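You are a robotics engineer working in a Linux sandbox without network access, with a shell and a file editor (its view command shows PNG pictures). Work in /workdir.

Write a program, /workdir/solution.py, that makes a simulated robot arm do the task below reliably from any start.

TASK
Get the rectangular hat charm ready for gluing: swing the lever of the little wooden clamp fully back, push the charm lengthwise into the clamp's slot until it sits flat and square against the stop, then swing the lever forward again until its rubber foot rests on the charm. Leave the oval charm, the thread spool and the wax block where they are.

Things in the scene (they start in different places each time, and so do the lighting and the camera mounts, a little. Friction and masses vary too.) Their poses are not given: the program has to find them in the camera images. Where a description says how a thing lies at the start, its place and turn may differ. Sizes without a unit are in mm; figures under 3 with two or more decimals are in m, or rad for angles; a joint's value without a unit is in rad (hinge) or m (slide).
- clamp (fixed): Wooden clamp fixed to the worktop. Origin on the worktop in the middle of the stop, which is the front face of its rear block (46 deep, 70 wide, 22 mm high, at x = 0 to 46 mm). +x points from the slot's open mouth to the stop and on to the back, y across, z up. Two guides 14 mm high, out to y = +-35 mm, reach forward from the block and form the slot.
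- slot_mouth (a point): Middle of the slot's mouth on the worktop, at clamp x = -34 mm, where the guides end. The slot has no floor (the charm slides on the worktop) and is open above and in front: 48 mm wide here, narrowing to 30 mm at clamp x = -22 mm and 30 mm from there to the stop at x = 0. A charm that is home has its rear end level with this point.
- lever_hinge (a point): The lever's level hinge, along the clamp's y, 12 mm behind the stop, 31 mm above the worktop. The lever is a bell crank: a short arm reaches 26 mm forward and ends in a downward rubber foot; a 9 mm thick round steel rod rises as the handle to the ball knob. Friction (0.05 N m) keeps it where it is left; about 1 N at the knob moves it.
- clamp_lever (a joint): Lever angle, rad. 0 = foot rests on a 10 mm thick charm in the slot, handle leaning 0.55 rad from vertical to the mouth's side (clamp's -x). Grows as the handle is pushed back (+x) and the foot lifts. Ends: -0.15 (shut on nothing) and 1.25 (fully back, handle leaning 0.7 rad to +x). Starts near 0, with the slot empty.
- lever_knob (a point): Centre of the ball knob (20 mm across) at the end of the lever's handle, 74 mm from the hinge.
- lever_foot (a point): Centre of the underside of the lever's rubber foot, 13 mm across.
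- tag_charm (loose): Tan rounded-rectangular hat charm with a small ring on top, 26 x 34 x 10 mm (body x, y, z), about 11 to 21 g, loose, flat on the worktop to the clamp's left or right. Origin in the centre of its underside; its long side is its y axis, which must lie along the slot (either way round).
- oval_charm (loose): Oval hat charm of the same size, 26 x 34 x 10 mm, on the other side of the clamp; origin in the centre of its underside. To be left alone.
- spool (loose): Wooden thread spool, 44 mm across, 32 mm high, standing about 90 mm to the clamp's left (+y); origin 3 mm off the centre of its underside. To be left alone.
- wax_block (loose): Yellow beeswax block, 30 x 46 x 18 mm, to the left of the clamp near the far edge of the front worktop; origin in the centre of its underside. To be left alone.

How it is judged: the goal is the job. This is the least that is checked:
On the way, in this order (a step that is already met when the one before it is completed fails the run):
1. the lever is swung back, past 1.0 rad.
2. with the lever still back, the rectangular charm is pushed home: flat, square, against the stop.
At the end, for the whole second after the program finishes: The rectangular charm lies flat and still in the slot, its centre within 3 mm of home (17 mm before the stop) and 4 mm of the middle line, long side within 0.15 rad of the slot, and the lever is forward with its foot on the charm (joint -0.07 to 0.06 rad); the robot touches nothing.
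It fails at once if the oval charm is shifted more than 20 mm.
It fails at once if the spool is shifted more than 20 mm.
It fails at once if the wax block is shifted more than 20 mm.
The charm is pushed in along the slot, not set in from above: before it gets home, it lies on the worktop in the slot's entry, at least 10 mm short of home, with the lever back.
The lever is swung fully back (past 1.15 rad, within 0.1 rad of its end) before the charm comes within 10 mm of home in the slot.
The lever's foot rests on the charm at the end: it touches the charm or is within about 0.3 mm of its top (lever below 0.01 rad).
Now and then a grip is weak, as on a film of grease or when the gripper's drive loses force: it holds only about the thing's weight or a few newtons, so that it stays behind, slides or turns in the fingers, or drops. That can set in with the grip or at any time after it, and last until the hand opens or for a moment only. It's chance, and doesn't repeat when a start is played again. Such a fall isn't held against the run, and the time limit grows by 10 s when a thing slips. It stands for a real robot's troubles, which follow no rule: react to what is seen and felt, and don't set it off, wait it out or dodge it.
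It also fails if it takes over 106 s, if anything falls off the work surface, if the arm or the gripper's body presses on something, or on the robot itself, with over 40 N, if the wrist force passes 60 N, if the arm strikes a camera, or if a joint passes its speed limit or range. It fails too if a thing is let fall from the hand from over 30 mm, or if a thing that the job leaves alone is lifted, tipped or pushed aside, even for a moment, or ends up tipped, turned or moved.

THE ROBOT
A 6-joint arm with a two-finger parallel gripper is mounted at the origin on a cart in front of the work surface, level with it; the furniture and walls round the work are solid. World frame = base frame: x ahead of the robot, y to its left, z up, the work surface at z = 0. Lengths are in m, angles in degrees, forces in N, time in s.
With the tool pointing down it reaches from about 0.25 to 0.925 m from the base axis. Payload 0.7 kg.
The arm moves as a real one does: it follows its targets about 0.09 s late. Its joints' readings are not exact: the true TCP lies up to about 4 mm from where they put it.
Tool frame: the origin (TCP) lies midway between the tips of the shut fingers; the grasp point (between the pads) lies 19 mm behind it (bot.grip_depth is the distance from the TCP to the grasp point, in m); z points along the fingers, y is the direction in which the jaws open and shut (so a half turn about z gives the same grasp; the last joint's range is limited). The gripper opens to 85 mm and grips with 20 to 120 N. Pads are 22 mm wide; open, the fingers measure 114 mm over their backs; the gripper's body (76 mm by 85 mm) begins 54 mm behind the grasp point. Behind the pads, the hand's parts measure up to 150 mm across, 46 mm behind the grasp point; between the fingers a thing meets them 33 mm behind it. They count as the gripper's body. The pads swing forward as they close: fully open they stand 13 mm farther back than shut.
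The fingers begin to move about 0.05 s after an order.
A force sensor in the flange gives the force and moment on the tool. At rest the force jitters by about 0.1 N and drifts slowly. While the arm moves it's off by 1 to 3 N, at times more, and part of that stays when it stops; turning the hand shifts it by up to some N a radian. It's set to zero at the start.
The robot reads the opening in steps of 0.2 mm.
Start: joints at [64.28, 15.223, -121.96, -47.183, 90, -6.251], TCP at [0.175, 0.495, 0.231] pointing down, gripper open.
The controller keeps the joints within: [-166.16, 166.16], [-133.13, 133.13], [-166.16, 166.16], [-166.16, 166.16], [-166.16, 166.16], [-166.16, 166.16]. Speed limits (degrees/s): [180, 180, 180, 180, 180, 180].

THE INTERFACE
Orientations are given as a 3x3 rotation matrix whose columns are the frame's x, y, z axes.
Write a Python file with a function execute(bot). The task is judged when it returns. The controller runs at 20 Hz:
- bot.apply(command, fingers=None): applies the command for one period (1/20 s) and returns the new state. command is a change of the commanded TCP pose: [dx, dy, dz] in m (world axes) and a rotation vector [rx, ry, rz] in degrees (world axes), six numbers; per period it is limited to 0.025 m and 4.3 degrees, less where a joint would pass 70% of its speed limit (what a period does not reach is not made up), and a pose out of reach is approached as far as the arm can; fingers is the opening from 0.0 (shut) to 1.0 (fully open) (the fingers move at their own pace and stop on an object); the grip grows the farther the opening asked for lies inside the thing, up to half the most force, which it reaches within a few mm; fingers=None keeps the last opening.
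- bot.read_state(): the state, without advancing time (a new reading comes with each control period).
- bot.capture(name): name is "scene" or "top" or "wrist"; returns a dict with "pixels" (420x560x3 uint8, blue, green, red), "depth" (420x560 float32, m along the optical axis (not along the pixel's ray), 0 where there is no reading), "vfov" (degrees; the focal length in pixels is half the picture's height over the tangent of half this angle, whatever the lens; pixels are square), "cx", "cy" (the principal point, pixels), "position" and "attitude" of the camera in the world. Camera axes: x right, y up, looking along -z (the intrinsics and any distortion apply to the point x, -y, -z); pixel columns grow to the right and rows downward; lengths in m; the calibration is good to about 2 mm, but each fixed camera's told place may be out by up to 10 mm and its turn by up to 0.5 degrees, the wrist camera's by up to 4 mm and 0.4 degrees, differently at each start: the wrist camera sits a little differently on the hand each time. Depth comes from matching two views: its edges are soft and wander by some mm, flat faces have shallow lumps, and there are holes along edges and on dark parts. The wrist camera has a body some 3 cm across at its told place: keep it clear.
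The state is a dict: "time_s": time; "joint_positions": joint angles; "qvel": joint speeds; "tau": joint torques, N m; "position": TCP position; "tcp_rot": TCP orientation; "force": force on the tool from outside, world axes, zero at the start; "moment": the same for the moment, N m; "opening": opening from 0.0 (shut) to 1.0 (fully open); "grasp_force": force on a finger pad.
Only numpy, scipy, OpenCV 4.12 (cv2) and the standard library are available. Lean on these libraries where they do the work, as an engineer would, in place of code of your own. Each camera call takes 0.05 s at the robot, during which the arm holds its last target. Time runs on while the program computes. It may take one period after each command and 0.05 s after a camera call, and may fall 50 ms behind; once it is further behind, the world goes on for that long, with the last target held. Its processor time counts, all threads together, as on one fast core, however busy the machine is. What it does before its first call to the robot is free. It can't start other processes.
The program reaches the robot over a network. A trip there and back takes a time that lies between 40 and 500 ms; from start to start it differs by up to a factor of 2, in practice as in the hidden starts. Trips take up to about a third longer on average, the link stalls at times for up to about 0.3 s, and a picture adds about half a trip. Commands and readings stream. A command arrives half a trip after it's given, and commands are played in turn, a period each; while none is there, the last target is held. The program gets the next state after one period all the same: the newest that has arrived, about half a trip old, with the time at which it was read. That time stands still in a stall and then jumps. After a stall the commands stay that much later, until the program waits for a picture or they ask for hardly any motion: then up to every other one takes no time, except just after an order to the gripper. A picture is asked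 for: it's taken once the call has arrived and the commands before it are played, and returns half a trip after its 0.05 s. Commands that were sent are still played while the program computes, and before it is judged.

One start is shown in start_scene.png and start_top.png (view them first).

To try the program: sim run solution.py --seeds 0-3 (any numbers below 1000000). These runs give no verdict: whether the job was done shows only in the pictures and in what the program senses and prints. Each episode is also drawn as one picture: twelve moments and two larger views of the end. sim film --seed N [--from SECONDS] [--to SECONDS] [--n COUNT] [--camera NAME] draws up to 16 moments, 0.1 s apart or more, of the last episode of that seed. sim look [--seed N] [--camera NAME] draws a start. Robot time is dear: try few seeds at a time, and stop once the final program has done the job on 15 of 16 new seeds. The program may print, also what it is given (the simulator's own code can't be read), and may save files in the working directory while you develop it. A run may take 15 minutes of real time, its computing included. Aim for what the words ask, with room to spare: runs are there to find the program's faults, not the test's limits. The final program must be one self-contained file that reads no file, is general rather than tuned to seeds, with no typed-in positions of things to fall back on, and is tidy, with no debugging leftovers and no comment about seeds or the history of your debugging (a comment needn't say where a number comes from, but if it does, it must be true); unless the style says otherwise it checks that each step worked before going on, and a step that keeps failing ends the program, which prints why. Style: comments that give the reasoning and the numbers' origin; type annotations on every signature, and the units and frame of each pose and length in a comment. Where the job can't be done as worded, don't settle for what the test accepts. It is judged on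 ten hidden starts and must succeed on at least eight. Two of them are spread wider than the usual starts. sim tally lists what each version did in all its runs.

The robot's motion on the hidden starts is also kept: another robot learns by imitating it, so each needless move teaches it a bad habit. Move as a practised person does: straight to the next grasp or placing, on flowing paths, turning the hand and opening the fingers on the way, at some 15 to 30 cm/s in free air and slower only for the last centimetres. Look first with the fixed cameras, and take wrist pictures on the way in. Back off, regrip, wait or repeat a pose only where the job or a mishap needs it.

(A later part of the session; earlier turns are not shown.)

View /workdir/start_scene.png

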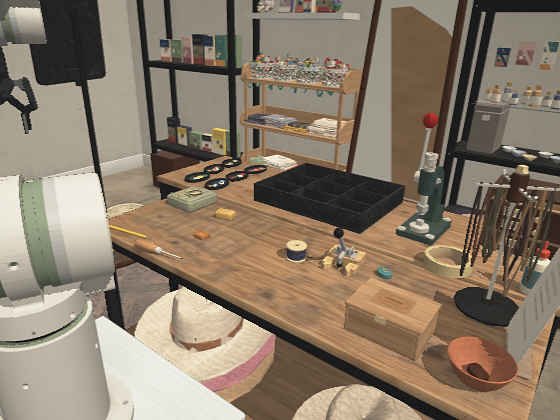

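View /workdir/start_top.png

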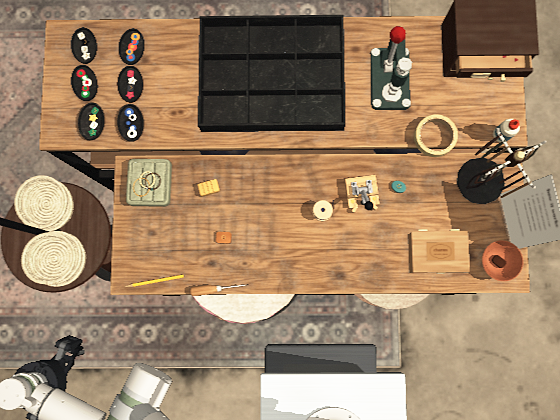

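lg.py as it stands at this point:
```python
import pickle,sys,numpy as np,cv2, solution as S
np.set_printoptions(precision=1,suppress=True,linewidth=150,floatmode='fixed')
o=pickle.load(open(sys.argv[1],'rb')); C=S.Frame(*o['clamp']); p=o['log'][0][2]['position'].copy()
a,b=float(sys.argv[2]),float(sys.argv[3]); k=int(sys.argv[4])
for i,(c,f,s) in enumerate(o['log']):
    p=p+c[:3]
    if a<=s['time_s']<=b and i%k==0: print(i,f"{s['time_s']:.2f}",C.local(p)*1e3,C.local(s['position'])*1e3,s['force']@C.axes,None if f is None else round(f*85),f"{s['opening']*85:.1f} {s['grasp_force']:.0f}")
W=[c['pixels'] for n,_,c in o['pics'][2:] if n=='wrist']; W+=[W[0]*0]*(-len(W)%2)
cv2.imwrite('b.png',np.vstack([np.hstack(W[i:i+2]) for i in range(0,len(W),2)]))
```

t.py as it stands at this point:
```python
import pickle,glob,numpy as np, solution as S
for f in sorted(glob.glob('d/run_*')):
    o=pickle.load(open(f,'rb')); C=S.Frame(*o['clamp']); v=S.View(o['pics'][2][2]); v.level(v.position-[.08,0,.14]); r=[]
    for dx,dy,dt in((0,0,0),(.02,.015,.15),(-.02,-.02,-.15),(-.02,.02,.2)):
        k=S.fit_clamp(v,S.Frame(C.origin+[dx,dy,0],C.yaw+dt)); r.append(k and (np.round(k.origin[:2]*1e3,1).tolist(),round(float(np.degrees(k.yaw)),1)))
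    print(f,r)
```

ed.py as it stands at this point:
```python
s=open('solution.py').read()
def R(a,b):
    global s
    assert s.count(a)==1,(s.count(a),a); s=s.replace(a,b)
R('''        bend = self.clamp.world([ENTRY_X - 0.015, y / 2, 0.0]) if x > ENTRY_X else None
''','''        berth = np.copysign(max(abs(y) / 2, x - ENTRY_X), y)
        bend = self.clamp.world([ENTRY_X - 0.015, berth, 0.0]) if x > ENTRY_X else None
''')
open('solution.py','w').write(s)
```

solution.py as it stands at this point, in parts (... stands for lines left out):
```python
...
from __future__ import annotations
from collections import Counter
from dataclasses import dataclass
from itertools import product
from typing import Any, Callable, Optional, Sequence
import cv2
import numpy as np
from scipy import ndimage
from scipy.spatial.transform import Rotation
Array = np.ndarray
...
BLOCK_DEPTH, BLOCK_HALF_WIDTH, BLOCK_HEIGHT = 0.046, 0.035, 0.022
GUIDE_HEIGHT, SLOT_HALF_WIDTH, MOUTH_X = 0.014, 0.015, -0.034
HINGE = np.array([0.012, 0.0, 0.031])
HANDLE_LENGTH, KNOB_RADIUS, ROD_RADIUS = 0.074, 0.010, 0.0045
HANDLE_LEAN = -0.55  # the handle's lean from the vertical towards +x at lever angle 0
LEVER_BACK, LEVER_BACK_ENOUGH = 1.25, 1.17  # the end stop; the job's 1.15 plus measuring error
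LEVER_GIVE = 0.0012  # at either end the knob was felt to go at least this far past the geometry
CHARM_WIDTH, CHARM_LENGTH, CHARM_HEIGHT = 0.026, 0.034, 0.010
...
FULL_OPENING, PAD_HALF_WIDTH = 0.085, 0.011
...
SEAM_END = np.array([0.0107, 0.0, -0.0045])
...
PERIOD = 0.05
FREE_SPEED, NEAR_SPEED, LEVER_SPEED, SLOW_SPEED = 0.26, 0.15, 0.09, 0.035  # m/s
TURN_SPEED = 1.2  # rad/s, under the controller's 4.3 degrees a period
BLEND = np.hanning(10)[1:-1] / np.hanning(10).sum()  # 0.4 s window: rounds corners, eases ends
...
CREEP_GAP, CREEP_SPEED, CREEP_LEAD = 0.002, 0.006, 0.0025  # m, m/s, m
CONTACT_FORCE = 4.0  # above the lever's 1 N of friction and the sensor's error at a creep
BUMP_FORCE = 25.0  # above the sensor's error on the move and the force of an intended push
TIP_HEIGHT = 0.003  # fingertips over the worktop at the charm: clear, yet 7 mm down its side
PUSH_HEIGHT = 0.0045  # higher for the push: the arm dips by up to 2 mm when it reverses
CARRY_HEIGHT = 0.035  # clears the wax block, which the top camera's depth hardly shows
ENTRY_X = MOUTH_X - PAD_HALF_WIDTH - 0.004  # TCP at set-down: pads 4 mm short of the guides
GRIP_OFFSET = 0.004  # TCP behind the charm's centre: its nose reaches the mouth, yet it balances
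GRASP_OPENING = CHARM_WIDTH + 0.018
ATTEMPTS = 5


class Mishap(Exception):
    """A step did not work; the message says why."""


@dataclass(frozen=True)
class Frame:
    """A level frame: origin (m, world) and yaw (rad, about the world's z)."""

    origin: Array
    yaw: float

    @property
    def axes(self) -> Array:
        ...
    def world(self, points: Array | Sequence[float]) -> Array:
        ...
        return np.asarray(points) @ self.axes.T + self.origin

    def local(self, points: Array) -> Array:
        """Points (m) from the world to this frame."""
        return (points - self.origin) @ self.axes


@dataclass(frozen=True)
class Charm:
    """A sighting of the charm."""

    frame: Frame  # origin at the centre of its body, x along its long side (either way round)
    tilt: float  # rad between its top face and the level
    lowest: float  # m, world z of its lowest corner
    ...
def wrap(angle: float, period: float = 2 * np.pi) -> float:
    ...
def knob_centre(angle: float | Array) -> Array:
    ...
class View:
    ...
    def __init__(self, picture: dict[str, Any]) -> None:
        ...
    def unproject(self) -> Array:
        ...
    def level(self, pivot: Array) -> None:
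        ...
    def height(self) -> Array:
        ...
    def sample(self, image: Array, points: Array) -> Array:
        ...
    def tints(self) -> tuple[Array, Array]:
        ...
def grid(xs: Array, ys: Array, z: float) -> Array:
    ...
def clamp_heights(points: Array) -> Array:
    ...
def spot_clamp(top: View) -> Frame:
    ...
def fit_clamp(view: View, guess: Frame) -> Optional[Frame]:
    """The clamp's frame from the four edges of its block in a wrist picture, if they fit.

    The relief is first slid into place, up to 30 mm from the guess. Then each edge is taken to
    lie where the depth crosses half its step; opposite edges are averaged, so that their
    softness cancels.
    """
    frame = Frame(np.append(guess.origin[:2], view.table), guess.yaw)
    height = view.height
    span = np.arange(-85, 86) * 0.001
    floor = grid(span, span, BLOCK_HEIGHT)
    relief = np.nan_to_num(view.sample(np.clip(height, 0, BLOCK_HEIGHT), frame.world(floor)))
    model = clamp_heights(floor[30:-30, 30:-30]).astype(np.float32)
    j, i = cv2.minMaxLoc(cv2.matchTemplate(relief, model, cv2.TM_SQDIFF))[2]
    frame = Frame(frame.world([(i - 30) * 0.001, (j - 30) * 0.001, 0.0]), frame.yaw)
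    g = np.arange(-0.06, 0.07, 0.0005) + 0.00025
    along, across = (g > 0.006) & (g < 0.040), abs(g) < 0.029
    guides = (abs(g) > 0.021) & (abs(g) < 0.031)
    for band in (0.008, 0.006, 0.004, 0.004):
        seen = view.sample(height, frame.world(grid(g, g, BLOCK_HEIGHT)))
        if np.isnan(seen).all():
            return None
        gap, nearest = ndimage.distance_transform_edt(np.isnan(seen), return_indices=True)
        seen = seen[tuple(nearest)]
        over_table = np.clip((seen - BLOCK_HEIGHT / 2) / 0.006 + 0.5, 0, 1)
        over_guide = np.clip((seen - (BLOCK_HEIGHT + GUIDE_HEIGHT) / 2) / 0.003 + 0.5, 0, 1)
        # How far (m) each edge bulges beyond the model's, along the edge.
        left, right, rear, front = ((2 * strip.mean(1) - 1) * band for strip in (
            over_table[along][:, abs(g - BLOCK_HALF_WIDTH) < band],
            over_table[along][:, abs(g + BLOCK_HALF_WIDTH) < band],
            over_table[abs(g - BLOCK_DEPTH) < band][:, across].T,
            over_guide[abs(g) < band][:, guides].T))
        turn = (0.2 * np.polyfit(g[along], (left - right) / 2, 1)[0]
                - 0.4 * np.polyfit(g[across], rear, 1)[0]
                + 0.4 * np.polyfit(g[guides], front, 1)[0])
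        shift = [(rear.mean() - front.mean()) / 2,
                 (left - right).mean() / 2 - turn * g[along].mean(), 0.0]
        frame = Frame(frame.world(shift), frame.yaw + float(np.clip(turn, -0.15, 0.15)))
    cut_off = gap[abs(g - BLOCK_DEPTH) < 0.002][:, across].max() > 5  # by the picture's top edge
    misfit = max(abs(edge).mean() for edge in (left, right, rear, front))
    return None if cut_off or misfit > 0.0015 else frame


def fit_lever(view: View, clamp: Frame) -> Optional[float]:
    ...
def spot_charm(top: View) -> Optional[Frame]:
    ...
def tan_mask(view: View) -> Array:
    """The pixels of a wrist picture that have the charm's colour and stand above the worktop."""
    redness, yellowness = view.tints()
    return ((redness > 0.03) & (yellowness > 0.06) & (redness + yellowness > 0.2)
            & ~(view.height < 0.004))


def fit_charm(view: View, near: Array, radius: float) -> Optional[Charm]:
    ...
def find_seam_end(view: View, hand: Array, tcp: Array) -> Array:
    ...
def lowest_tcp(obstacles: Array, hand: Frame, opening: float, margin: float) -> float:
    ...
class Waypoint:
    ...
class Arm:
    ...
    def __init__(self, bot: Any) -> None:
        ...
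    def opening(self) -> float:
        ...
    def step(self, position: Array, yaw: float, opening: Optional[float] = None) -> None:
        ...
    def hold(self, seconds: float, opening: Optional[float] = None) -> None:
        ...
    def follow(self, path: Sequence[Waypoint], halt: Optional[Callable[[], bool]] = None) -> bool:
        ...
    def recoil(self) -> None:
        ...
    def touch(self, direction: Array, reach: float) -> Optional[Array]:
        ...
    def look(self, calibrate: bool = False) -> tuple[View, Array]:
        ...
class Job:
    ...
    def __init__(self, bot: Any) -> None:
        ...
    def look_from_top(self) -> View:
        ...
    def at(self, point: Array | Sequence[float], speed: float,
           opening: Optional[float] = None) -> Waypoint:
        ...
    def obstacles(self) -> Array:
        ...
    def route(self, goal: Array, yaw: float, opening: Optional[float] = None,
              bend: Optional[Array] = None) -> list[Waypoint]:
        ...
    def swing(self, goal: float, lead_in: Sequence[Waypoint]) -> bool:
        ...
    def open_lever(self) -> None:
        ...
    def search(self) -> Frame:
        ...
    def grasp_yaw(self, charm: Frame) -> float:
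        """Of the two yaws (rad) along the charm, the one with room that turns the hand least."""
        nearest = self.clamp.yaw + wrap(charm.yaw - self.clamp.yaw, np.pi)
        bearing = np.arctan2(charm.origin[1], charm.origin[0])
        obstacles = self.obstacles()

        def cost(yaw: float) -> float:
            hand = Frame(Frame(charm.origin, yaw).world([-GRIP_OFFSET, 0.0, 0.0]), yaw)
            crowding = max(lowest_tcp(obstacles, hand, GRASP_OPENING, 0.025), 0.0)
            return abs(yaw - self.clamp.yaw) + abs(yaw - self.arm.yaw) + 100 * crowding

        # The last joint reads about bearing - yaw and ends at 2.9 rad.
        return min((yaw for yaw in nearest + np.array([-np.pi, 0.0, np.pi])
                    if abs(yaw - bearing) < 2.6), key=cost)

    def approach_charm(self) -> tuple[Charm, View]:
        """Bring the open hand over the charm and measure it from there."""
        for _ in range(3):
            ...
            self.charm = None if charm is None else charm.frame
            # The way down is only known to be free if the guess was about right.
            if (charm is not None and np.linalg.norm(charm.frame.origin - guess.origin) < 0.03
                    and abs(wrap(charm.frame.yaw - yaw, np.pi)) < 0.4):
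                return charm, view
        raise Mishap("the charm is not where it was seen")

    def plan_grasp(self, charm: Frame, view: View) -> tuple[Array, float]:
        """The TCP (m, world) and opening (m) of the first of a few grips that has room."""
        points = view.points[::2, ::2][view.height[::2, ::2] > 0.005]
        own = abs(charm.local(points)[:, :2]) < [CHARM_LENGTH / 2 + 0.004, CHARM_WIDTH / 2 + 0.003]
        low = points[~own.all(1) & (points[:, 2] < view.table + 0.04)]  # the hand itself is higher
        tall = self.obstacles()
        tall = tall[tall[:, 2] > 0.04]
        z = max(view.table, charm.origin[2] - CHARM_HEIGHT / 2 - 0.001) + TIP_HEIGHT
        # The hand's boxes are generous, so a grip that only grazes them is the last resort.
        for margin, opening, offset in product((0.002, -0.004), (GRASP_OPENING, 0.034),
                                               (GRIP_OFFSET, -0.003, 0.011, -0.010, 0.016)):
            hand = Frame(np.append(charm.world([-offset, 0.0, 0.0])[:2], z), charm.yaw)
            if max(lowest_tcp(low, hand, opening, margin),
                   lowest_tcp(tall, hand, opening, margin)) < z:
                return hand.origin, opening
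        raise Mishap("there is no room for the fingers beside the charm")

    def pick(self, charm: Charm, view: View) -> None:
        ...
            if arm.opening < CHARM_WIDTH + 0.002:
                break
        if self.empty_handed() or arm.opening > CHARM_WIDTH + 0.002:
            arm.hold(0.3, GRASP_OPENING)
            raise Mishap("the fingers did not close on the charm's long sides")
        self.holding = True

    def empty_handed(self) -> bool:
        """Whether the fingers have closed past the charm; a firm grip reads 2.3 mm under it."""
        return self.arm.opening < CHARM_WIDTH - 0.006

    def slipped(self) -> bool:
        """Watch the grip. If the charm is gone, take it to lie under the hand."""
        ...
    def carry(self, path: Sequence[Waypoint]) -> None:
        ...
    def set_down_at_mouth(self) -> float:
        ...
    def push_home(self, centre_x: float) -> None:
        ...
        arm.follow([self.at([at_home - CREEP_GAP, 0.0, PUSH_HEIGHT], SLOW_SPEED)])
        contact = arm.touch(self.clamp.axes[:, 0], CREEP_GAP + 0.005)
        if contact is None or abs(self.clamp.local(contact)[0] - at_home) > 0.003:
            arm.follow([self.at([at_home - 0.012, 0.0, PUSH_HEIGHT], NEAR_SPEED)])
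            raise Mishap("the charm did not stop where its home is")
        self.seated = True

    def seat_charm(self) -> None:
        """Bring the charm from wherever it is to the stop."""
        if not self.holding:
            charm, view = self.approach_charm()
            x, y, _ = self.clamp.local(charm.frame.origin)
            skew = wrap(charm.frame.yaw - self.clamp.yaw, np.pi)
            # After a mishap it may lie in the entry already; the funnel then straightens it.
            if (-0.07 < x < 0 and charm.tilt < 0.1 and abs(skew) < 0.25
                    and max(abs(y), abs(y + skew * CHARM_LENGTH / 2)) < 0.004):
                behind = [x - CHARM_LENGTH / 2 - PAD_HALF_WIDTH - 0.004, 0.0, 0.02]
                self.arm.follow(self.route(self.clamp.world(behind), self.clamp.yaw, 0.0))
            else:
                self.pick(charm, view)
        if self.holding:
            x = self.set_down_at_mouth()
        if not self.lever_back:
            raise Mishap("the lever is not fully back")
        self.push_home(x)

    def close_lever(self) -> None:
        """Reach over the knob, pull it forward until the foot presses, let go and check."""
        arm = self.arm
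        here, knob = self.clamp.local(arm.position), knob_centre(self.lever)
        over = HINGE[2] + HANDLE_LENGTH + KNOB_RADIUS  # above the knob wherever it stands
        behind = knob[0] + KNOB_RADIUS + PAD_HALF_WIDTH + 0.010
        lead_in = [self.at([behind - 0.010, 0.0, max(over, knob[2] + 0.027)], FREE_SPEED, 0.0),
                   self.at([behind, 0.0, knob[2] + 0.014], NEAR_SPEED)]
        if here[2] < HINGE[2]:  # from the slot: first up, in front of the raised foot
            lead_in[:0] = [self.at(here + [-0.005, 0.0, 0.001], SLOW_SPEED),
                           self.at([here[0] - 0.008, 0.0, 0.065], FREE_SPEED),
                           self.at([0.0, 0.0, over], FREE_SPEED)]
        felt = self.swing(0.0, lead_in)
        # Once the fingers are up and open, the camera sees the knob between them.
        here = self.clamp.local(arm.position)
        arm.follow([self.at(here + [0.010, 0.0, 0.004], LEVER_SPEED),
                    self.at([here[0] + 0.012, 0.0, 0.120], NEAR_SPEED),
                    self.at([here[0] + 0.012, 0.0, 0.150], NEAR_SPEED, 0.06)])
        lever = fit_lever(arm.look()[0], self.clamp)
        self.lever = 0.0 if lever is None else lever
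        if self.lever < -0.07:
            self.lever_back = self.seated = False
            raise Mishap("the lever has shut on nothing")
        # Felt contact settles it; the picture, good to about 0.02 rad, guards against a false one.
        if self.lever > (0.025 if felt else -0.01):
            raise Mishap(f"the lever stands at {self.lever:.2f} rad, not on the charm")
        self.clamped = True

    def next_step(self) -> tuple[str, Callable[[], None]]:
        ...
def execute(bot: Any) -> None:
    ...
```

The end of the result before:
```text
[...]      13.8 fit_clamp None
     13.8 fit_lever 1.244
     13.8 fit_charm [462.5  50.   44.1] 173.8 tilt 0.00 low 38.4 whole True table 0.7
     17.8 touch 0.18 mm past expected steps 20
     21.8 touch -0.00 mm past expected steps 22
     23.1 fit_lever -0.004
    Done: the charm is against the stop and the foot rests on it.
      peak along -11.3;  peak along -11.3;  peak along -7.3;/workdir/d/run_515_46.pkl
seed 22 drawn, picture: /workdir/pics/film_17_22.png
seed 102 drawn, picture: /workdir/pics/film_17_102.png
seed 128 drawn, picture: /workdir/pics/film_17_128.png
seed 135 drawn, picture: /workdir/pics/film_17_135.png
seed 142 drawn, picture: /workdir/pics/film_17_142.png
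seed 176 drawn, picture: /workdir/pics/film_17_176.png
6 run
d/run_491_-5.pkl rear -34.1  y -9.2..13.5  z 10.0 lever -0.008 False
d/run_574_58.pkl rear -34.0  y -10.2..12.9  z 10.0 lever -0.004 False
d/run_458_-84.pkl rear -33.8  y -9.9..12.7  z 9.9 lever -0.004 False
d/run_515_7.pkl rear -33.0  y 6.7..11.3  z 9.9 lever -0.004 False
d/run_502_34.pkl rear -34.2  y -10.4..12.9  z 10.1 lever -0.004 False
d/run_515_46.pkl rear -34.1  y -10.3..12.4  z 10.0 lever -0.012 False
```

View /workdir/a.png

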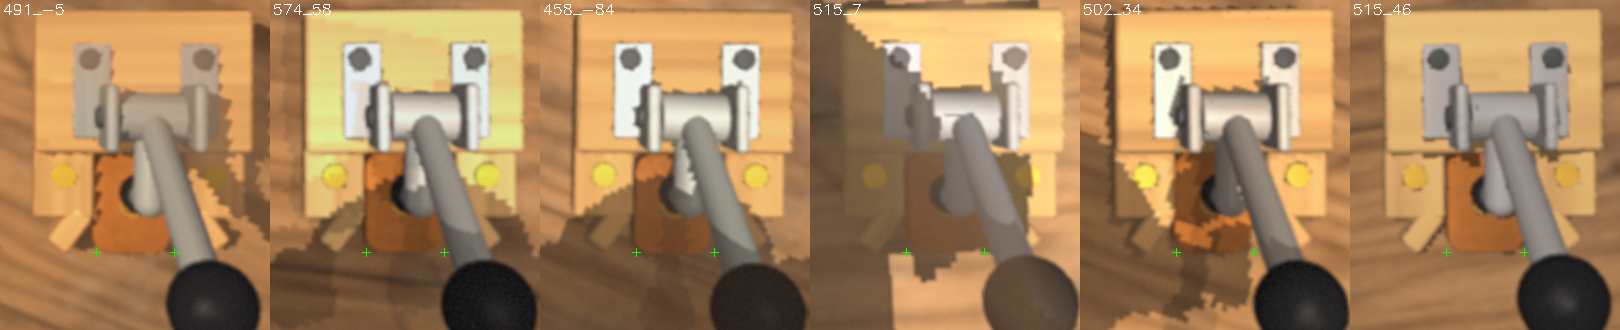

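```bash
cd /workdir; python3 lg.py d/run_515_7.pkl 8.1 10.3 1 | cut -c1-120; cat > t.py <<'E'
import pickle,glob,numpy as np,cv2, solution as S
np.set_printoptions(precision=2,suppress=True,linewidth=150)
R=[]
for f in sorted(glob.glob('d/run_*')):
    o=pickle.load(open(f,'rb')); r=[]
    for i in (3,-3):
        v=S.View(o['pics'][i][2]); v.level(v.position-[.08,0,.14]); a,b=v.tints()
        g=lambda x:cv2.applyColorMap(np.clip(128+x*400,0,255).astype('u1'),cv2.COLORMAP_TURBO)[130:360,170:430]
        im=v.pixels.copy(); r+=[im[130:360,170:430],g(a),g(b),(S.tan_mask(v)[130:360,170:430,None]*np.full(3,255)).astype('u1')]
    R.append(np.hstack(r))
cv2.imwrite('a.png',np.vstack(R))
E
python3 t.py
```

View /workdir/a.png

View /workdir/b.png

```text
134 8.18 [ -91.1 -135.6   60.2] [ -90.3 -134.6   61.8] [ 1.9 -1.8  0.1] 34 43.9 0
135 8.22 [ -90.7 -135.6   59.4] [ -90.4 -134.7   61.7] [ 1.7 -2.2  0.1] 34 43.9 0
136 8.27 [ -89.7 -135.7   57.5] [ -90.6 -134.8   61.5] [ 1.8 -2.0 -0.3] 34 43.9 0
137 8.32 [ -87.9 -135.7   54.2] [ -90.7 -135.0   61.3] [ 2.0 -2.1  0.0] 34 43.9 0
138 8.33 [ -85.3 -135.8   49.5] [ -90.8 -135.0   61.2] [ 1.8 -2.1 -0.2] 34 43.9 0
139 8.42 [ -82.2 -136.0   43.7] [ -90.8 -135.2   60.9] [ 1.6 -2.4 -0.5] 34 35.7 0
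140 8.47 [ -79.0 -136.1   37.5] [ -90.9 -135.2   60.1] [ 2.1 -1.8  0.5] 34 34.1 0
141 8.52 [ -76.3 -136.2   31.3] [ -91.1 -135.1   58.6] [ 1.9 -2.5  1.0] 34 34.1 0
142 8.57 [ -74.3 -136.2   25.5] [ -90.8 -135.2   55.6] [ 0.7 -0.5  1.2] 34 34.1 0
143 8.62 [ -73.1 -136.3   20.2] [ -88.2 -136.1   50.7] [ 1.3 -2.5  0.6] 34 34.1 0
144 8.68 [ -72.5 -136.3   15.6] [ -85.3 -137.2   45.2] [ 3.1 -2.2 -1.7] 34 34.1 0
145 8.72 [ -72.4 -136.3   11.9] [ -82.4 -137.8   39.0] [ 2.3 -1.7  1.2] 34 34.1 0
146 8.77 [ -72.3 -136.3    9.0] [ -80.3 -138.1   33.6] [ 2.1 -3.1  0.6] 34 34.1 0
147 8.82 [ -72.3 -136.3    6.8] [ -78.2 -138.3   27.4] [ 2.8 -2.0  2.4] 34 34.1 0
148 8.88 [ -72.3 -136.3    5.4] [ -76.8 -138.3   21.0] [ 1.2 -1.2  0.3] 34 34.1 0
149 8.91 [ -72.3 -136.3    4.6] [ -76.4 -138.3   17.9] [ 1.1 -0.8 -0.0] 34 34.1 0
150 8.97 [ -72.3 -136.3    4.1] [ -75.8 -138.3   13.2] [ 1.7 -2.3  0.4] 34 34.1 0
151 9.02 [ -72.3 -136.3    3.9] [ -75.3 -138.1    9.9] [ 2.1 -1.4  2.7] 34 34.1 0
152 9.07 [ -72.3 -136.3    3.9] [ -74.0 -138.5    9.2] [-17.0   6.2  36.0] 34 34.1 6
153 9.11 [ -75.3 -137.3   15.7] [ -73.0 -138.4    8.9] [-6.0  8.7 33.3] None 34.1 7
154 9.16 [ -78.2 -138.3   27.4] [ -72.0 -138.0    8.7] [-8.1 11.7 35.8] None 34.1 6
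155 9.22 [ -78.2 -138.3   27.4] [ -71.5 -137.7    8.5] [-8.9 11.2 36.7] None 34.1 6
156 9.23 [ -78.2 -138.3   27.4] [ -71.4 -137.7    8.5] [-8.1 11.4 37.0] None 34.1 5
157 9.32 [ -78.2 -138.3   27.4] [ -71.1 -137.5    8.5] [-0.4  7.0 21.8] None 34.1 4
158 9.36 [ -78.2 -138.3   27.4] [ -73.0 -136.9    9.3] [ 2.5 -1.3 -2.5] None 34.1 0
159 9.40 [ -78.2 -138.3   27.4] [ -75.7 -136.5   14.0] [ 1.1 -2.0 -2.5] None 34.1 0
160 9.47 [ -78.2 -138.3   27.4] [ -75.8 -137.3   24.3] [ 2.4 -1.9  0.6] None 34.1 0
161 9.52 [ -78.2 -138.3   27.4] [ -75.5 -137.6   27.2] [ 2.9 -1.6  0.1] None 34.1 0
162 9.56 [ -78.2 -138.3   27.4] [ -76.1 -137.5   27.3] [ 2.9 -1.6 -0.1] None 34.1 0
163 9.58 [ -78.2 -138.3   27.4] [ -76.5 -137.5   27.1] [ 2.0 -2.0 -1.5] None 34.1 0
164 9.62 [ -78.2 -138.3   27.4] [ -77.0 -137.4   26.8] [ 1.9 -2.4 -0.5] None 34.1 0
165 9.71 [ -78.2 -138.3   27.4] [ -77.7 -137.4   26.6] [ 2.5 -1.9 -0.6] None 34.1 0
166 9.77 [ -78.2 -138.3   27.4] [ -78.0 -137.5   26.5] [ 2.6 -2.3 -0.3] None 34.1 0
167 9.82 [ -78.2 -138.3   27.6] [ -78.1 -137.6   26.6] [ 2.5 -1.8 -0.3] None 34.1 0
168 9.88 [ -78.2 -138.3   28.5] [ -78.1 -137.7   26.9] [ 2.3 -2.2 -0.0] None 34.1 0
169 9.90 [ -78.2 -138.3   30.6] [ -78.1 -137.8   27.0] [ 2.5 -1.9  0.0] None 34.1 0
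170 9.95 [ -78.2 -138.3   34.4] [ -78.1 -137.9   27.3] [ 1.8 -1.9 -0.2] None 34.1 0
171 10.02 [ -78.2 -138.3   39.8] [ -78.1 -137.9   27.5] [ 1.7 -2.2 -0.5] None 34.1 0
172 10.07 [ -78.2 -138.3   46.4] [ -78.1 -138.0   27.7] [ 1.9 -2.1 -0.4] None 34.1 0
173 10.12 [ -78.4 -138.2   53.4] [ -78.2 -138.0   28.1] [ 2.0 -2.0 -0.9] None 34.1 0
174 10.17 [ -79.1 -138.1   59.4] [ -78.4 -137.9   28.8] [ 2.1 -2.9 -0.9] None 34.1 0
175 10.22 [ -80.4 -137.9   63.3] [ -78.6 -137.8   30.7] [ 1.8 -2.7 -1.2] None 34.1 0
176 10.24 [ -82.3 -137.5   64.8] [ -78.7 -137.8   32.2] [ 1.9 -2.2 -0.3] 44 34.1 0
177 10.28 [ -84.2 -137.1   64.3] [ -78.9 -137.8   35.8] [ 2.8 -1.6 -1.0] 44 34.1 0
```

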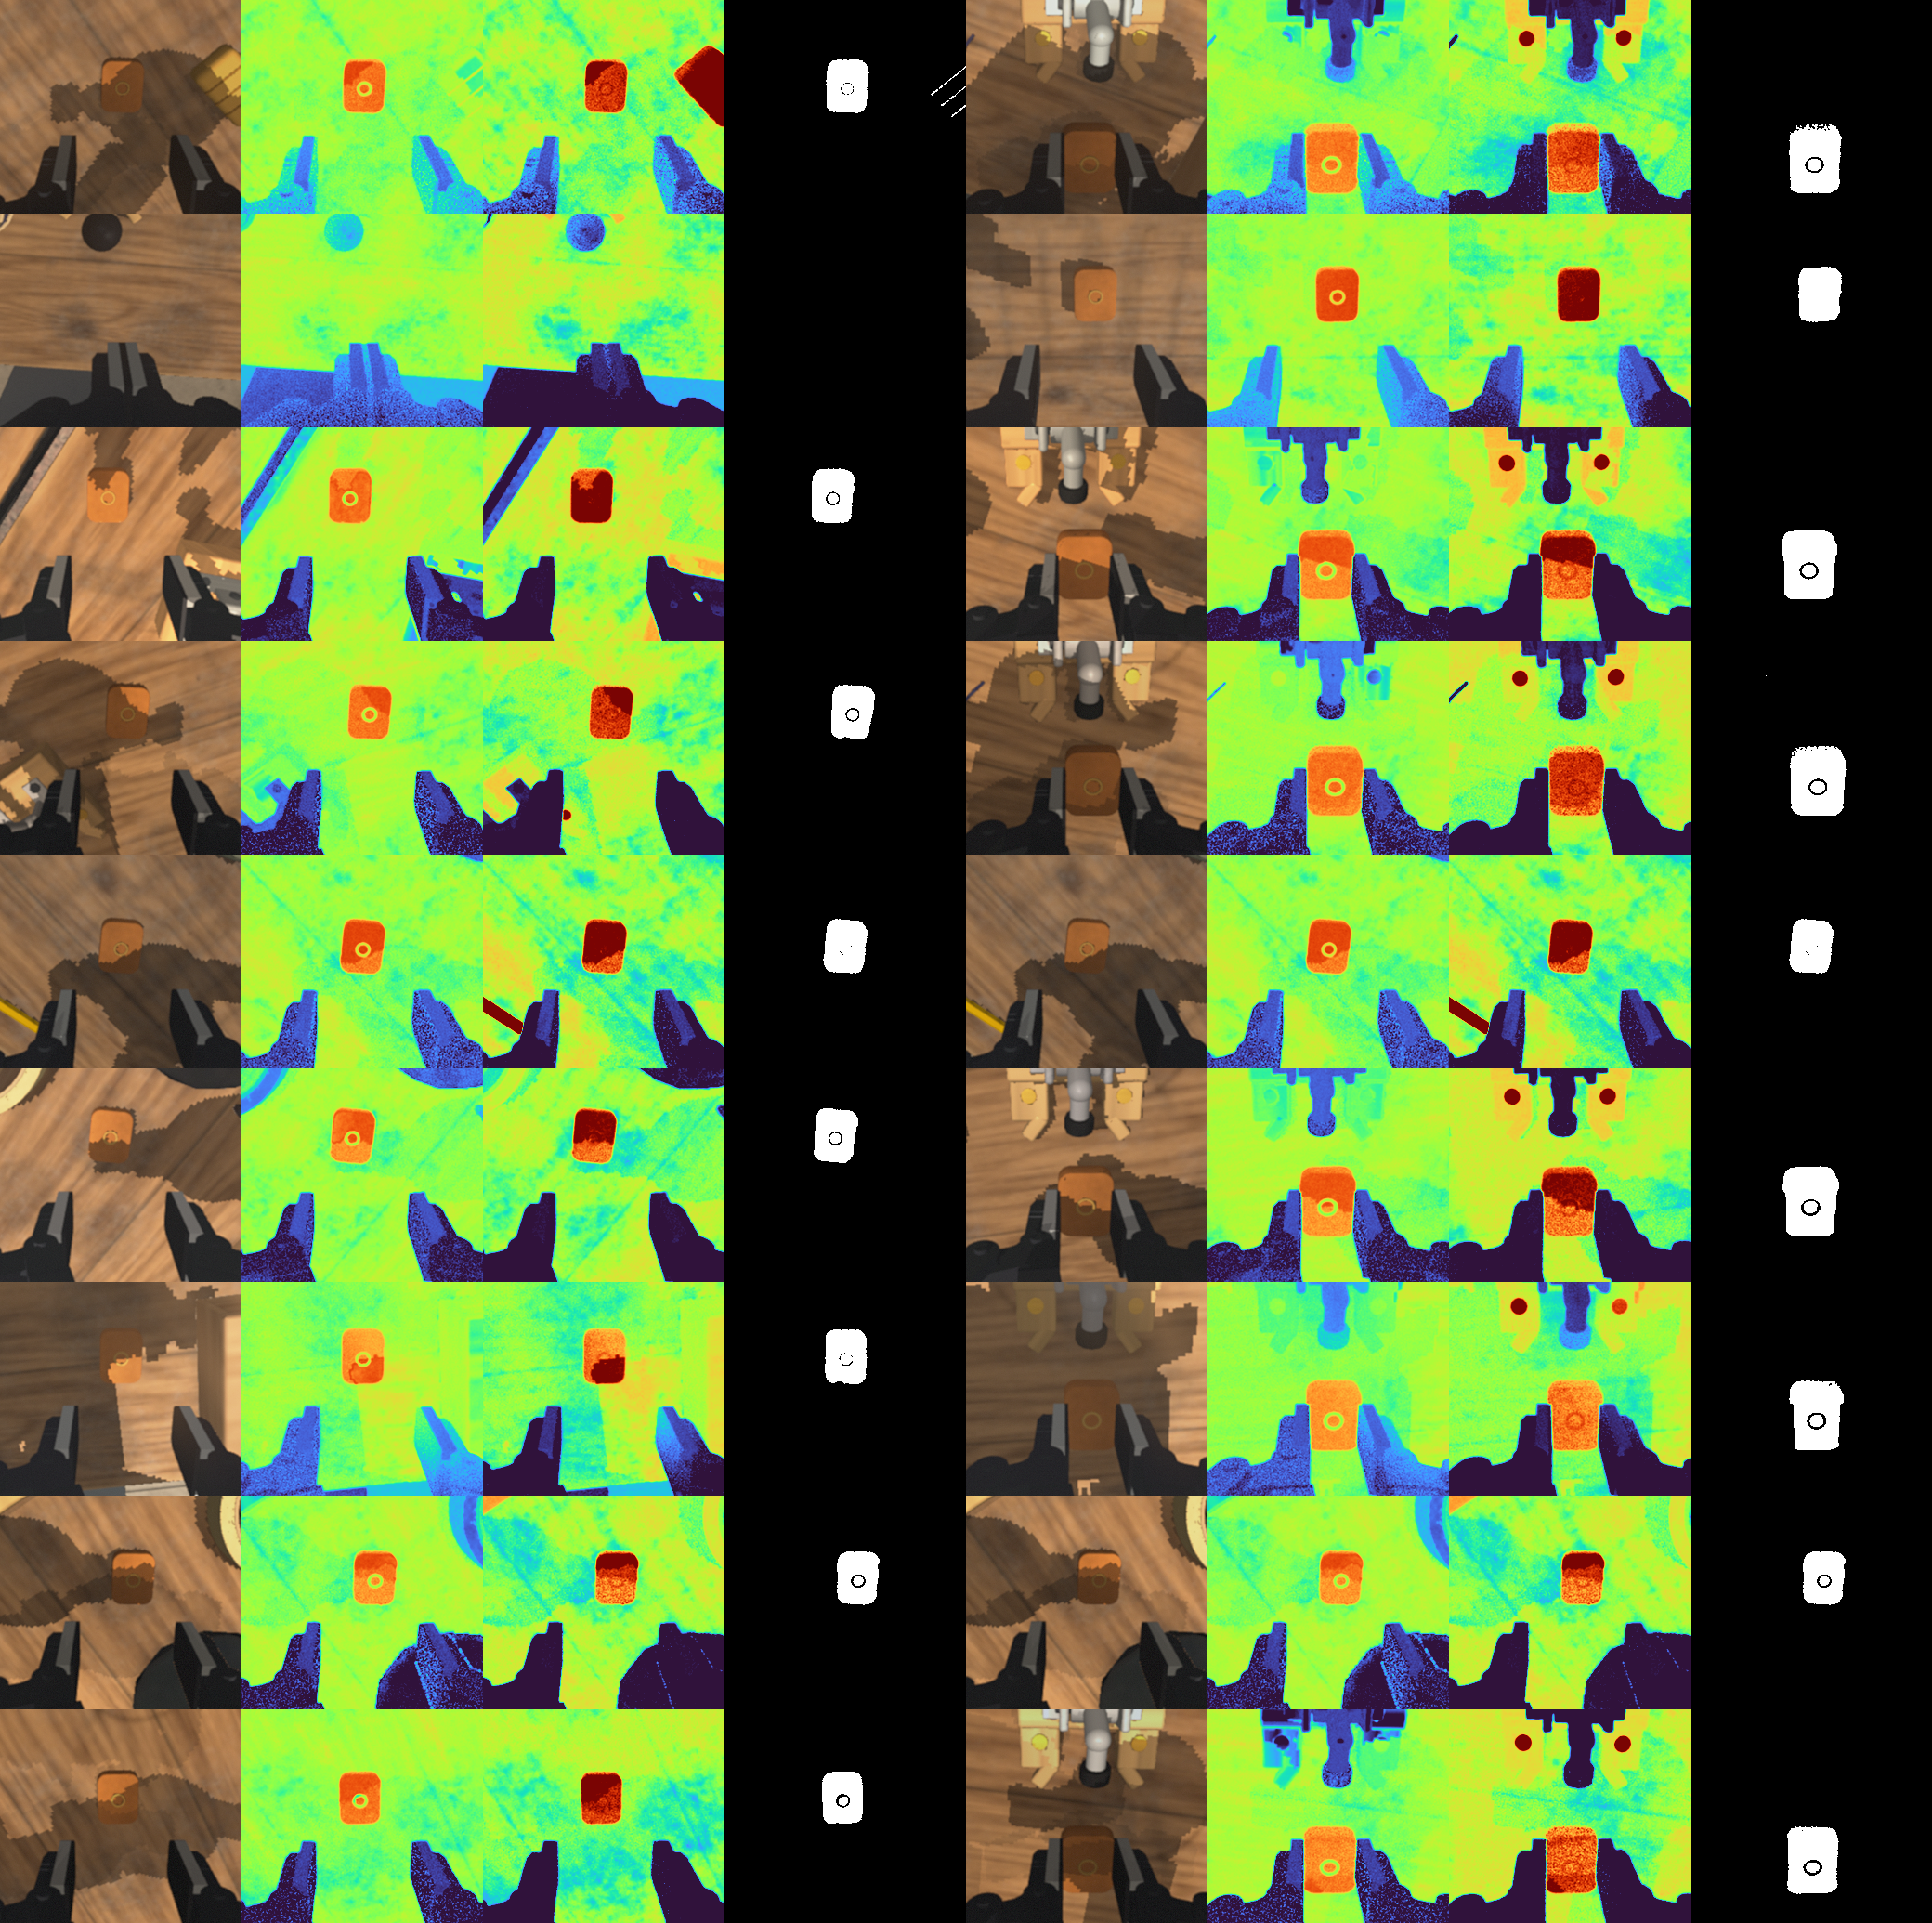

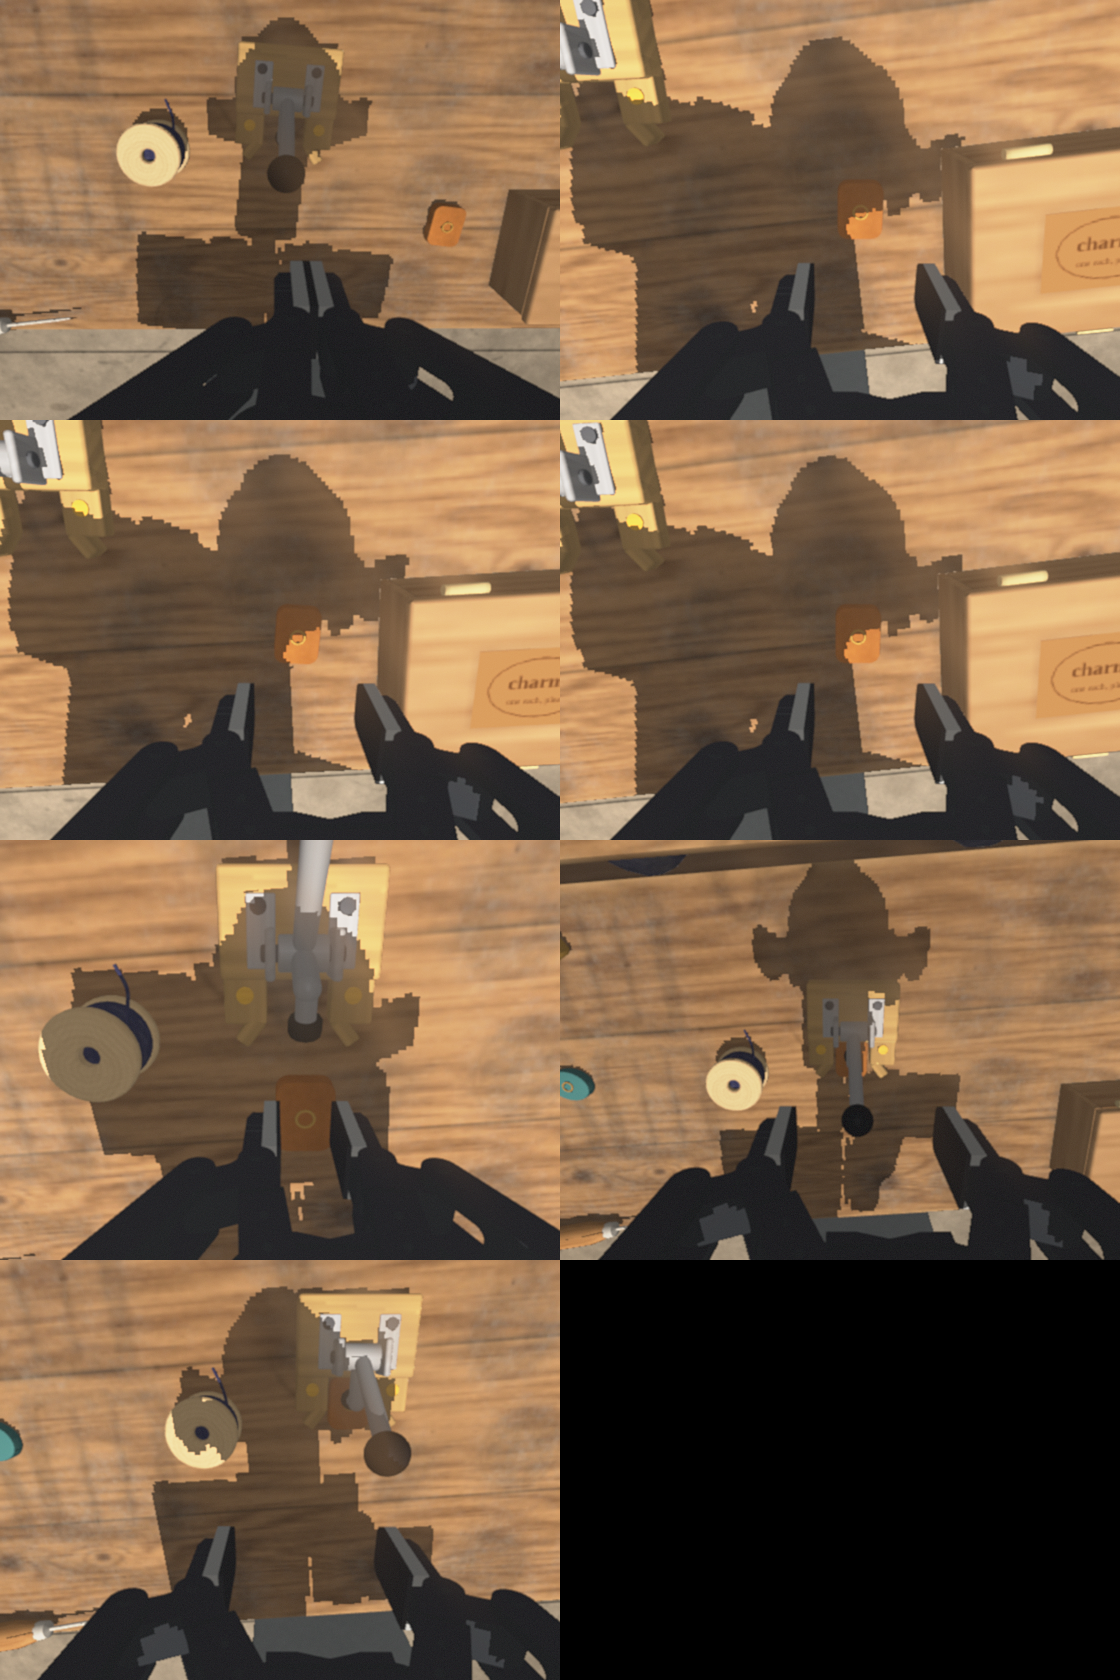

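```bash
cd /workdir; cat > t.py <<'E'
import pickle,glob,numpy as np,cv2, solution as S
np.set_printoptions(precision=3,suppress=True,linewidth=150)
o=pickle.load(open('d/run_515_7.pkl','rb')); L=o['log']
F=L[154][2]['force']-L[150][2]['force']; M=L[154][2]['moment']-L[150][2]['moment']; R=L[154][2]['tcp_rot']; print(F@R,M@R)
for n,m,p0,d,z in o['ev']: s=L[m+1][2]; R=s['tcp_rot']; print('touch',(s['force']-L[n+5][2]['force'])@R,(s['moment']-L[n+5][2]['moment'])@R)
v=S.View(o['pics'][3][2]); v.level(v.position-[.08,0,.14]); ch=S.fit_charm(v,np.array([.43,-.123,0]),.05); f=S.Frame(ch.frame.origin*[1,1,0],S.wrap(ch.frame.yaw,np.pi))
p=f.local(v.points.reshape(-1,3)); p=p[(p[:,2]-v.table>.035)&(p[:,2]-v.table<.058)&(p[:,1]<-.03)]
for x in(-.02,0,.02): q=p[abs(p[:,0]-x)<.005]; print(x,np.percentile(q[:,1],99.5),np.median(q[:,2])-v.table)
E
python3 t.py;  python3 lg.py d/run_515_7.pkl 14.3 16 2 | cut -c1-120
```

```text
[ -9.253 -13.959 -35.533] [ 0.223 -1.115  0.367]
touch [-7.546  0.616 -5.798] [-0.049 -1.577 -0.035]
touch [-10.34    0.054  -9.156] [-0.052 -1.852  0.002]
touch [ 6.617 -1.398  0.15 ] [ 0.531  1.414 -0.017]
-0.02 -0.037557336122335964 0.056191318327599854
0 -0.04633243582098701 0.05617585333177995
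0.02 -0.04542426360858404 0.05570862907076532
242 14.38 [ -79.5 -136.0    7.7] [ -84.6 -136.6   32.4] [ 3.6 -2.5  2.1] 34 34.1 0
244 14.43 [ -79.5 -136.0    4.9] [ -83.8 -136.9   24.8] [ 2.3 -2.4  1.0] 34 34.1 0
246 14.57 [ -79.5 -136.0    4.0] [ -83.3 -137.1   11.7] [ 2.5 -1.8  0.7] 34 34.1 0
248 14.64 [ -79.5 -136.0    3.9] [ -81.8 -137.7    9.0] [-2.3  3.8 23.3] 34 34.1 1
250 14.77 [ -79.5 -136.0    3.9] [ -78.7 -138.5    8.7] [-6.6  5.2 36.3] 14 34.1 5
252 14.87 [ -79.5 -136.0    3.9] [ -78.1 -138.6    8.6] [-4.9  5.2 35.4] 14 34.1 6
254 14.97 [ -79.5 -136.0    3.9] [ -77.9 -138.8    8.5] [-3.7  1.0 25.3] 14 29.4 0
256 15.07 [ -79.5 -136.0    4.1] [ -78.0 -138.7    8.1] [-4.4  0.6 35.7] None 22.8 57
258 15.16 [ -78.3 -138.6    8.6] [ -78.0 -138.7    8.1] [-4.5  0.2 35.8] None 22.8 57
260 15.28 [ -78.3 -138.6    8.6] [ -78.0 -138.7    8.1] [-4.6  0.4 35.9] None 22.8 57
262 15.36 [ -78.3 -138.6    8.6] [ -78.0 -138.7    8.2] [ 1.0 -1.0 24.7] None 22.8 58
264 15.47 [ -78.3 -138.6    8.6] [ -78.2 -138.6    8.5] [ 5.5 -2.6  7.2] None 22.3 58
266 15.56 [ -78.3 -138.6    8.6] [ -78.1 -138.6    8.5] [ 5.2 -2.8  7.8] None 22.3 59
268 15.68 [ -78.3 -138.6    8.6] [ -78.1 -138.6    8.5] [ 5.5 -2.6  7.6] None 22.3 59
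270 15.78 [ -78.3 -138.6    8.8] [ -78.1 -138.6    8.5] [ 5.4 -2.5  7.9] None 22.3 59
272 15.88 [ -78.3 -138.6   11.8] [ -78.1 -138.6    8.5] [ 5.4 -2.7  7.7] None 22.3 59
274 15.96 [ -78.2 -138.1   20.7] [ -78.1 -138.6    8.5] [ 5.2 -2.9  7.7] None 22.3 59
```

```bash
cd /workdir; cat > ed.py <<'E'
s=open('solution.py').read()
def R(a,b):
    global s
    assert s.count(a)==1,(s.count(a),a); s=s.replace(a,b)
i=s.index("    def plan_grasp("); j=s.index("    def empty_handed(")
s=s[:i]+'''    def neighbours(self, charm: Frame, view: View) -> Array:
        """Points (m, world) of what stands round the charm in a wrist picture, bar the hand."""
        local = Frame(self.arm.position, self.arm.yaw).local(view.points)
        hand = (local[..., 2] > -0.001) & (abs(local[..., :2]) < [0.045, 0.08]).all(-1)
        # The depth smears between the fingers' outline and the worktop, so that goes as well.
        hand = cv2.dilate(hand.astype(np.uint8), np.ones((13, 13))) > 0
        points = view.points[::2, ::2][((view.height > 0.005) & ~hand)[::2, ::2]]
        own = abs(charm.local(points)[:, :2]) < [CHARM_LENGTH / 2 + 0.004, CHARM_WIDTH / 2 + 0.003]
        return points[~own.all(1)]

    def has_room(self, hand: Frame, opening: float, near: Array, margin: float = 0.003) -> bool:
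        """Whether the hand fits at a pose with an opening (m) among the near points (m, world).

        The default margin (m) is the arm's tracking error. The coarser obstacle map adds the
        tall things that the wrist camera does not see.
        """
        tall = self.obstacles()
        return hand.origin[2] > max(lowest_tcp(near, hand, opening, margin),
                                    lowest_tcp(tall[tall[:, 2] > 0.04], hand, opening, 0.0))

    def grip(self, hand: Frame, opening: float, width: float) -> None:
        """Come down to a pose with an opening (m) and close on the charm, a width (m) across."""
        arm = self.arm
        arm.follow([Waypoint(hand.world([0.0, 0.0, 0.028]), hand.yaw, NEAR_SPEED, opening),
                    Waypoint(hand.world([0.0, 0.0, 0.008]), hand.yaw, NEAR_SPEED / 1.5),
                    Waypoint(hand.origin, hand.yaw, SLOW_SPEED)])
        # Ordering 12 mm less than the charm gives a firm grip, and shows at once if it is gone.
        for _ in range(round(1.5 / PERIOD)):
            arm.hold(PERIOD, width - 0.012)
            if arm.opening < width + 0.002:
                break
        if not width - 0.006 < arm.opening < width + 0.002:
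            arm.hold(0.3, opening)
            raise Mishap("the fingers did not close on the charm's sides")

    def pick(self, charm: Frame, near: Array) -> bool:
        """Grip the charm by its long sides, if the near points (m, world) leave room for that.

        The charm's frame is at the height of the fingertips, with x along the hand's.
        """
        for opening, offset in product((GRASP_OPENING, CHARM_WIDTH + 0.010),
                                       (GRIP_OFFSET, -0.003, 0.011, -0.010)):
            hand = Frame(charm.world([-offset, 0.0, 0.0]), charm.yaw)
            if self.has_room(hand, opening, near):
                self.grip(hand, opening, CHARM_WIDTH)
                self.holding = True
                return True
        return False

    def move_clear(self, charm: Frame, near: Array) -> None:
        """Take a hemmed-in charm by its ends and shift it to where its sides can be gripped.

        The hand is much slimmer across its jaws than along them. The arguments are as for pick.
        """
        arm, opening = self.arm, CHARM_LENGTH + 0.014
        yaws = [yaw for yaw in charm.yaw + np.array([-0.5, 0.5]) * np.pi
                if within_wrist_range(Frame(charm.origin, yaw))]
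        shifts = [0.035 * Frame(charm.origin, a).axes[:, 0] for a in np.arange(12) * np.pi / 6]
        # Towards the slot's entry is on the way, and away from the worktop's edges.
        entry = self.clamp.world([ENTRY_X, 0.0, 0.0])
        shifts.sort(key=lambda shift: np.linalg.norm(charm.origin + shift - entry))
        for yaw, offset in product(sorted(yaws, key=lambda a: abs(a - self.clamp.yaw)),
                                   (0.0, 0.008, -0.008)):
            hand = Frame(Frame(charm.origin, yaw).world([offset, 0.0, 0.0]), yaw)
            if not self.has_room(hand, opening, near):
                continue
            for shift in shifts:
                if (self.has_room(Frame(hand.origin + shift, yaw), opening, near, 0.008)
                        and self.has_room(Frame(charm.origin + shift, charm.yaw),
                                          GRASP_OPENING, near, 0.010)):
                    arm.follow(self.route(hand.world([0.0, 0.0, 0.05]), yaw, opening))
                    self.grip(hand, opening, CHARM_LENGTH)
                    raised = hand.world([0.0, 0.0, 0.006])
                    arm.follow([Waypoint(raised, yaw, LEVER_SPEED),
                                Waypoint(raised + shift, yaw, LEVER_SPEED),
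                                Waypoint(hand.origin + shift, yaw, SLOW_SPEED)])
                    arm.hold(0.25, opening)
                    self.charm = Frame(charm.origin + shift, charm.yaw)
                    return
        raise Mishap("there is no room for the fingers beside the charm")

'''+s[j:]
i=s.index("    def seat_charm("); j=s.index("    def close_lever(")
s=s[:i]+'''    def fetch(self) -> float:
        """Get the charm to lie in line with the slot; returns its centre's x (m, clamp)."""
        for _ in range(2):
            if self.holding:
                break
            charm, view = self.approach_charm()
            x, y, _ = self.clamp.local(charm.frame.origin)
            skew = wrap(charm.frame.yaw - self.clamp.yaw, np.pi)
            # After a mishap it may lie in the entry already; the funnel then straightens it.
            if (-0.07 < x < 0 and charm.tilt < 0.1 and abs(skew) < 0.25
                    and max(abs(y), abs(y + skew * CHARM_LENGTH / 2)) < 0.004):
                behind = [x - CHARM_LENGTH / 2 - PAD_HALF_WIDTH - 0.004, 0.0, 0.02]
                self.arm.follow(self.route(self.clamp.world(behind), self.clamp.yaw, 0.0))
                return float(x)
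            underside = max(view.table, charm.frame.origin[2] - CHARM_HEIGHT / 2 - 0.001)
            frame = Frame(np.append(charm.frame.origin[:2], underside + TIP_HEIGHT),
                          self.arm.yaw + wrap(charm.frame.yaw - self.arm.yaw, np.pi))
            near = self.neighbours(frame, view)
            if not self.pick(frame, near):
                self.move_clear(frame, near)
        if not self.holding:
            raise Mishap("the charm is still hemmed in")
        return self.set_down_at_mouth()

    def seat_charm(self) -> None:
        """Bring the charm from wherever it is to the stop."""
        centre_x = self.fetch()
        if not self.lever_back:
            raise Mishap("the lever is not fully back")
        self.push_home(centre_x)

'''+s[j:]
R('''        bearing = np.arctan2(charm.origin[1], charm.origin[0])
''','')
R('''        # The last joint reads about bearing - yaw and ends at 2.9 rad.
''','')
R("if abs(yaw - bearing) < 2.6), key=cost)","if within_wrist_range(Frame(charm.origin, yaw))), key=cost)")
R('''@dataclass(frozen=True)
class Waypoint:''','''def within_wrist_range(hand: Frame) -> bool:
    """Whether the last joint, which reads about bearing less yaw and ends at 2.9 rad, allows it."""
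    return abs(hand.yaw - np.arctan2(hand.origin[1], hand.origin[0])) < 2.6


@dataclass(frozen=True)
class Waypoint:''')
R('''    along, across = (g > 0.006) & (g < 0.040), abs(g) < 0.029
''','''    along = (g > 0.006) & (g < 0.040)
''')
R('''        over_table = np.clip(''','''        # With the lever back, its rod hides the middle of the rear edge.
        rod = seen[abs(g - BLOCK_DEPTH) < band].max(0) > BLOCK_HEIGHT + 0.008
        across = (abs(g) < 0.029) & ~(ndimage.binary_dilation(rod, iterations=6) & (abs(g) < 0.02))
        over_table = np.clip(''')
R('''    return ((redness > 0.03) & (yellowness > 0.06) & (redness + yellowness > 0.2)
            & ~(view.height < 0.004))''','''    # Both are 0.1 or more on the charm even in hazy shade; the wax and the clamp are not red.
    return (redness > 0.04) & (redness + yellowness > 0.14) & ~(view.height < 0.004)''')
open('solution.py','w').write(s)
E
python3 ed.py; cat > t.py <<'E'
# replay the recorded pictures through the planner without moving
import pickle,glob,numpy as np,cv2,time, solution as S
np.set_printoptions(precision=1,suppress=True,linewidth=150)
for f in sorted(glob.glob('d/run_*')):
    o=pickle.load(open(f,'rb')); P=[c for _,_,c in o['pics']]
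    if '487' in f: continue
    class B:
        k=0
        def capture(s,n): s.k+=1; return P[s.k-1]
        def read_state(s): return o['log'][0][2]
    b=B(); J=S.Job(b); A=J.arm; v,_=A.look(True); c=S.fit_clamp(v,J.clamp); d=(c.origin-J.clamp.origin)*[1,1,0]; J.clutter+=d; J.clamp=c; J.lever=1.25
    v,tcp=A.look(); ch=S.fit_charm(v,J.charm.origin,.12); A.position=tcp; H=v.attitude@A.mount_turn.T; A.yaw=np.arctan2(H[1,0],H[0,0]); t=time.time()
    fr=S.Frame(np.append(ch.frame.origin[:2],v.table+.003),A.yaw+S.wrap(ch.frame.yaw-A.yaw,np.pi)); near=J.neighbours(fr,v)
    J.grip=lambda h,op,w:print(f,'grip',fr.local(h.origin)*1e3,round(np.degrees(h.yaw)),op,w,ch.whole,end=' '); A.follow=lambda *a:0; A.hold=lambda *a:0
    if not J.pick(fr,near): J.move_clear(fr,near); print((J.charm.origin-fr.origin)*1e3,end=' ')
    print(round(time.time()-t,2),end=' ')
    b.k=7 if '515_7' in f else 5; b.k-=1; v,tcp=A.look(); k=S.fit_clamp(v,c); h=S.fit_charm(v,tcp,.033); print(k and (c.local(k.origin)*1e3,round(np.degrees(k.yaw-c.yaw),1)),h.whole,round(h.tilt,2),(h.frame.origin-tcp)@c.axes*1e3)
E
python3 t.py
```

```text
d/run_458_-84.pkl grip [-4.  0.  0.] 55 0.044 0.026 True 0.04 (array([0.1, 0.1, 0.4]), np.float64(0.1)) True 0.0 [-2.7  0.   0.9]
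d/run_491_-5.pkl grip [-4. -0.  0.] -56 0.044 0.026 True 0.04 (array([-0.5,  0.2,  0.4]), np.float64(-0.3)) True 0.01 [ 4.9 -0.1  1.2]
d/run_502_34.pkl grip [-4. -0.  0.] -25 0.044 0.026 True 0.03 (array([-0. , -0.3,  0.9]), np.float64(0.1)) True 0.01 [4.3 0.  1.6]
d/run_515_-74.pkl grip [-4. -0.  0.] 46 0.044 0.026 True 0.04 (array([-0. ,  0. ,  0.3]), np.float64(-0.3)) True 0.01 [-1.6  0.1  1.4]
d/run_515_46.pkl grip [-0.  8.  0.] 30 0.048 0.034 True [-17.5  30.3   0. ] 0.1 (array([-0.3, -0.2,  0.4]), np.float64(-0.4)) True 0.0 [ 4.5 -0.1  1. ]
d/run_515_7.pkl grip [0. 0. 0.] -93 0.048 0.034 True [17.5 30.3  0. ] 0.07 (array([-0.,  0.,  1.]), np.float64(0.1)) True 0.02 [ 3.  -0.  -2.3]
d/run_519_-120.pkl grip [-4. -0.  0.] 56 0.044 0.026 True 0.02 (array([-0.3, -0.5,  0.8]), np.float64(0.7)) True 0.0 [5.4 0.  1.6]
d/run_574_58.pkl grip [-4. -0.  0.] 62 0.044 0.026 True 0.03 (array([0.2, 0.2, 0.6]), np.float64(-0.6)) True 0.09 [-2.  -0.3 -1. ]
```

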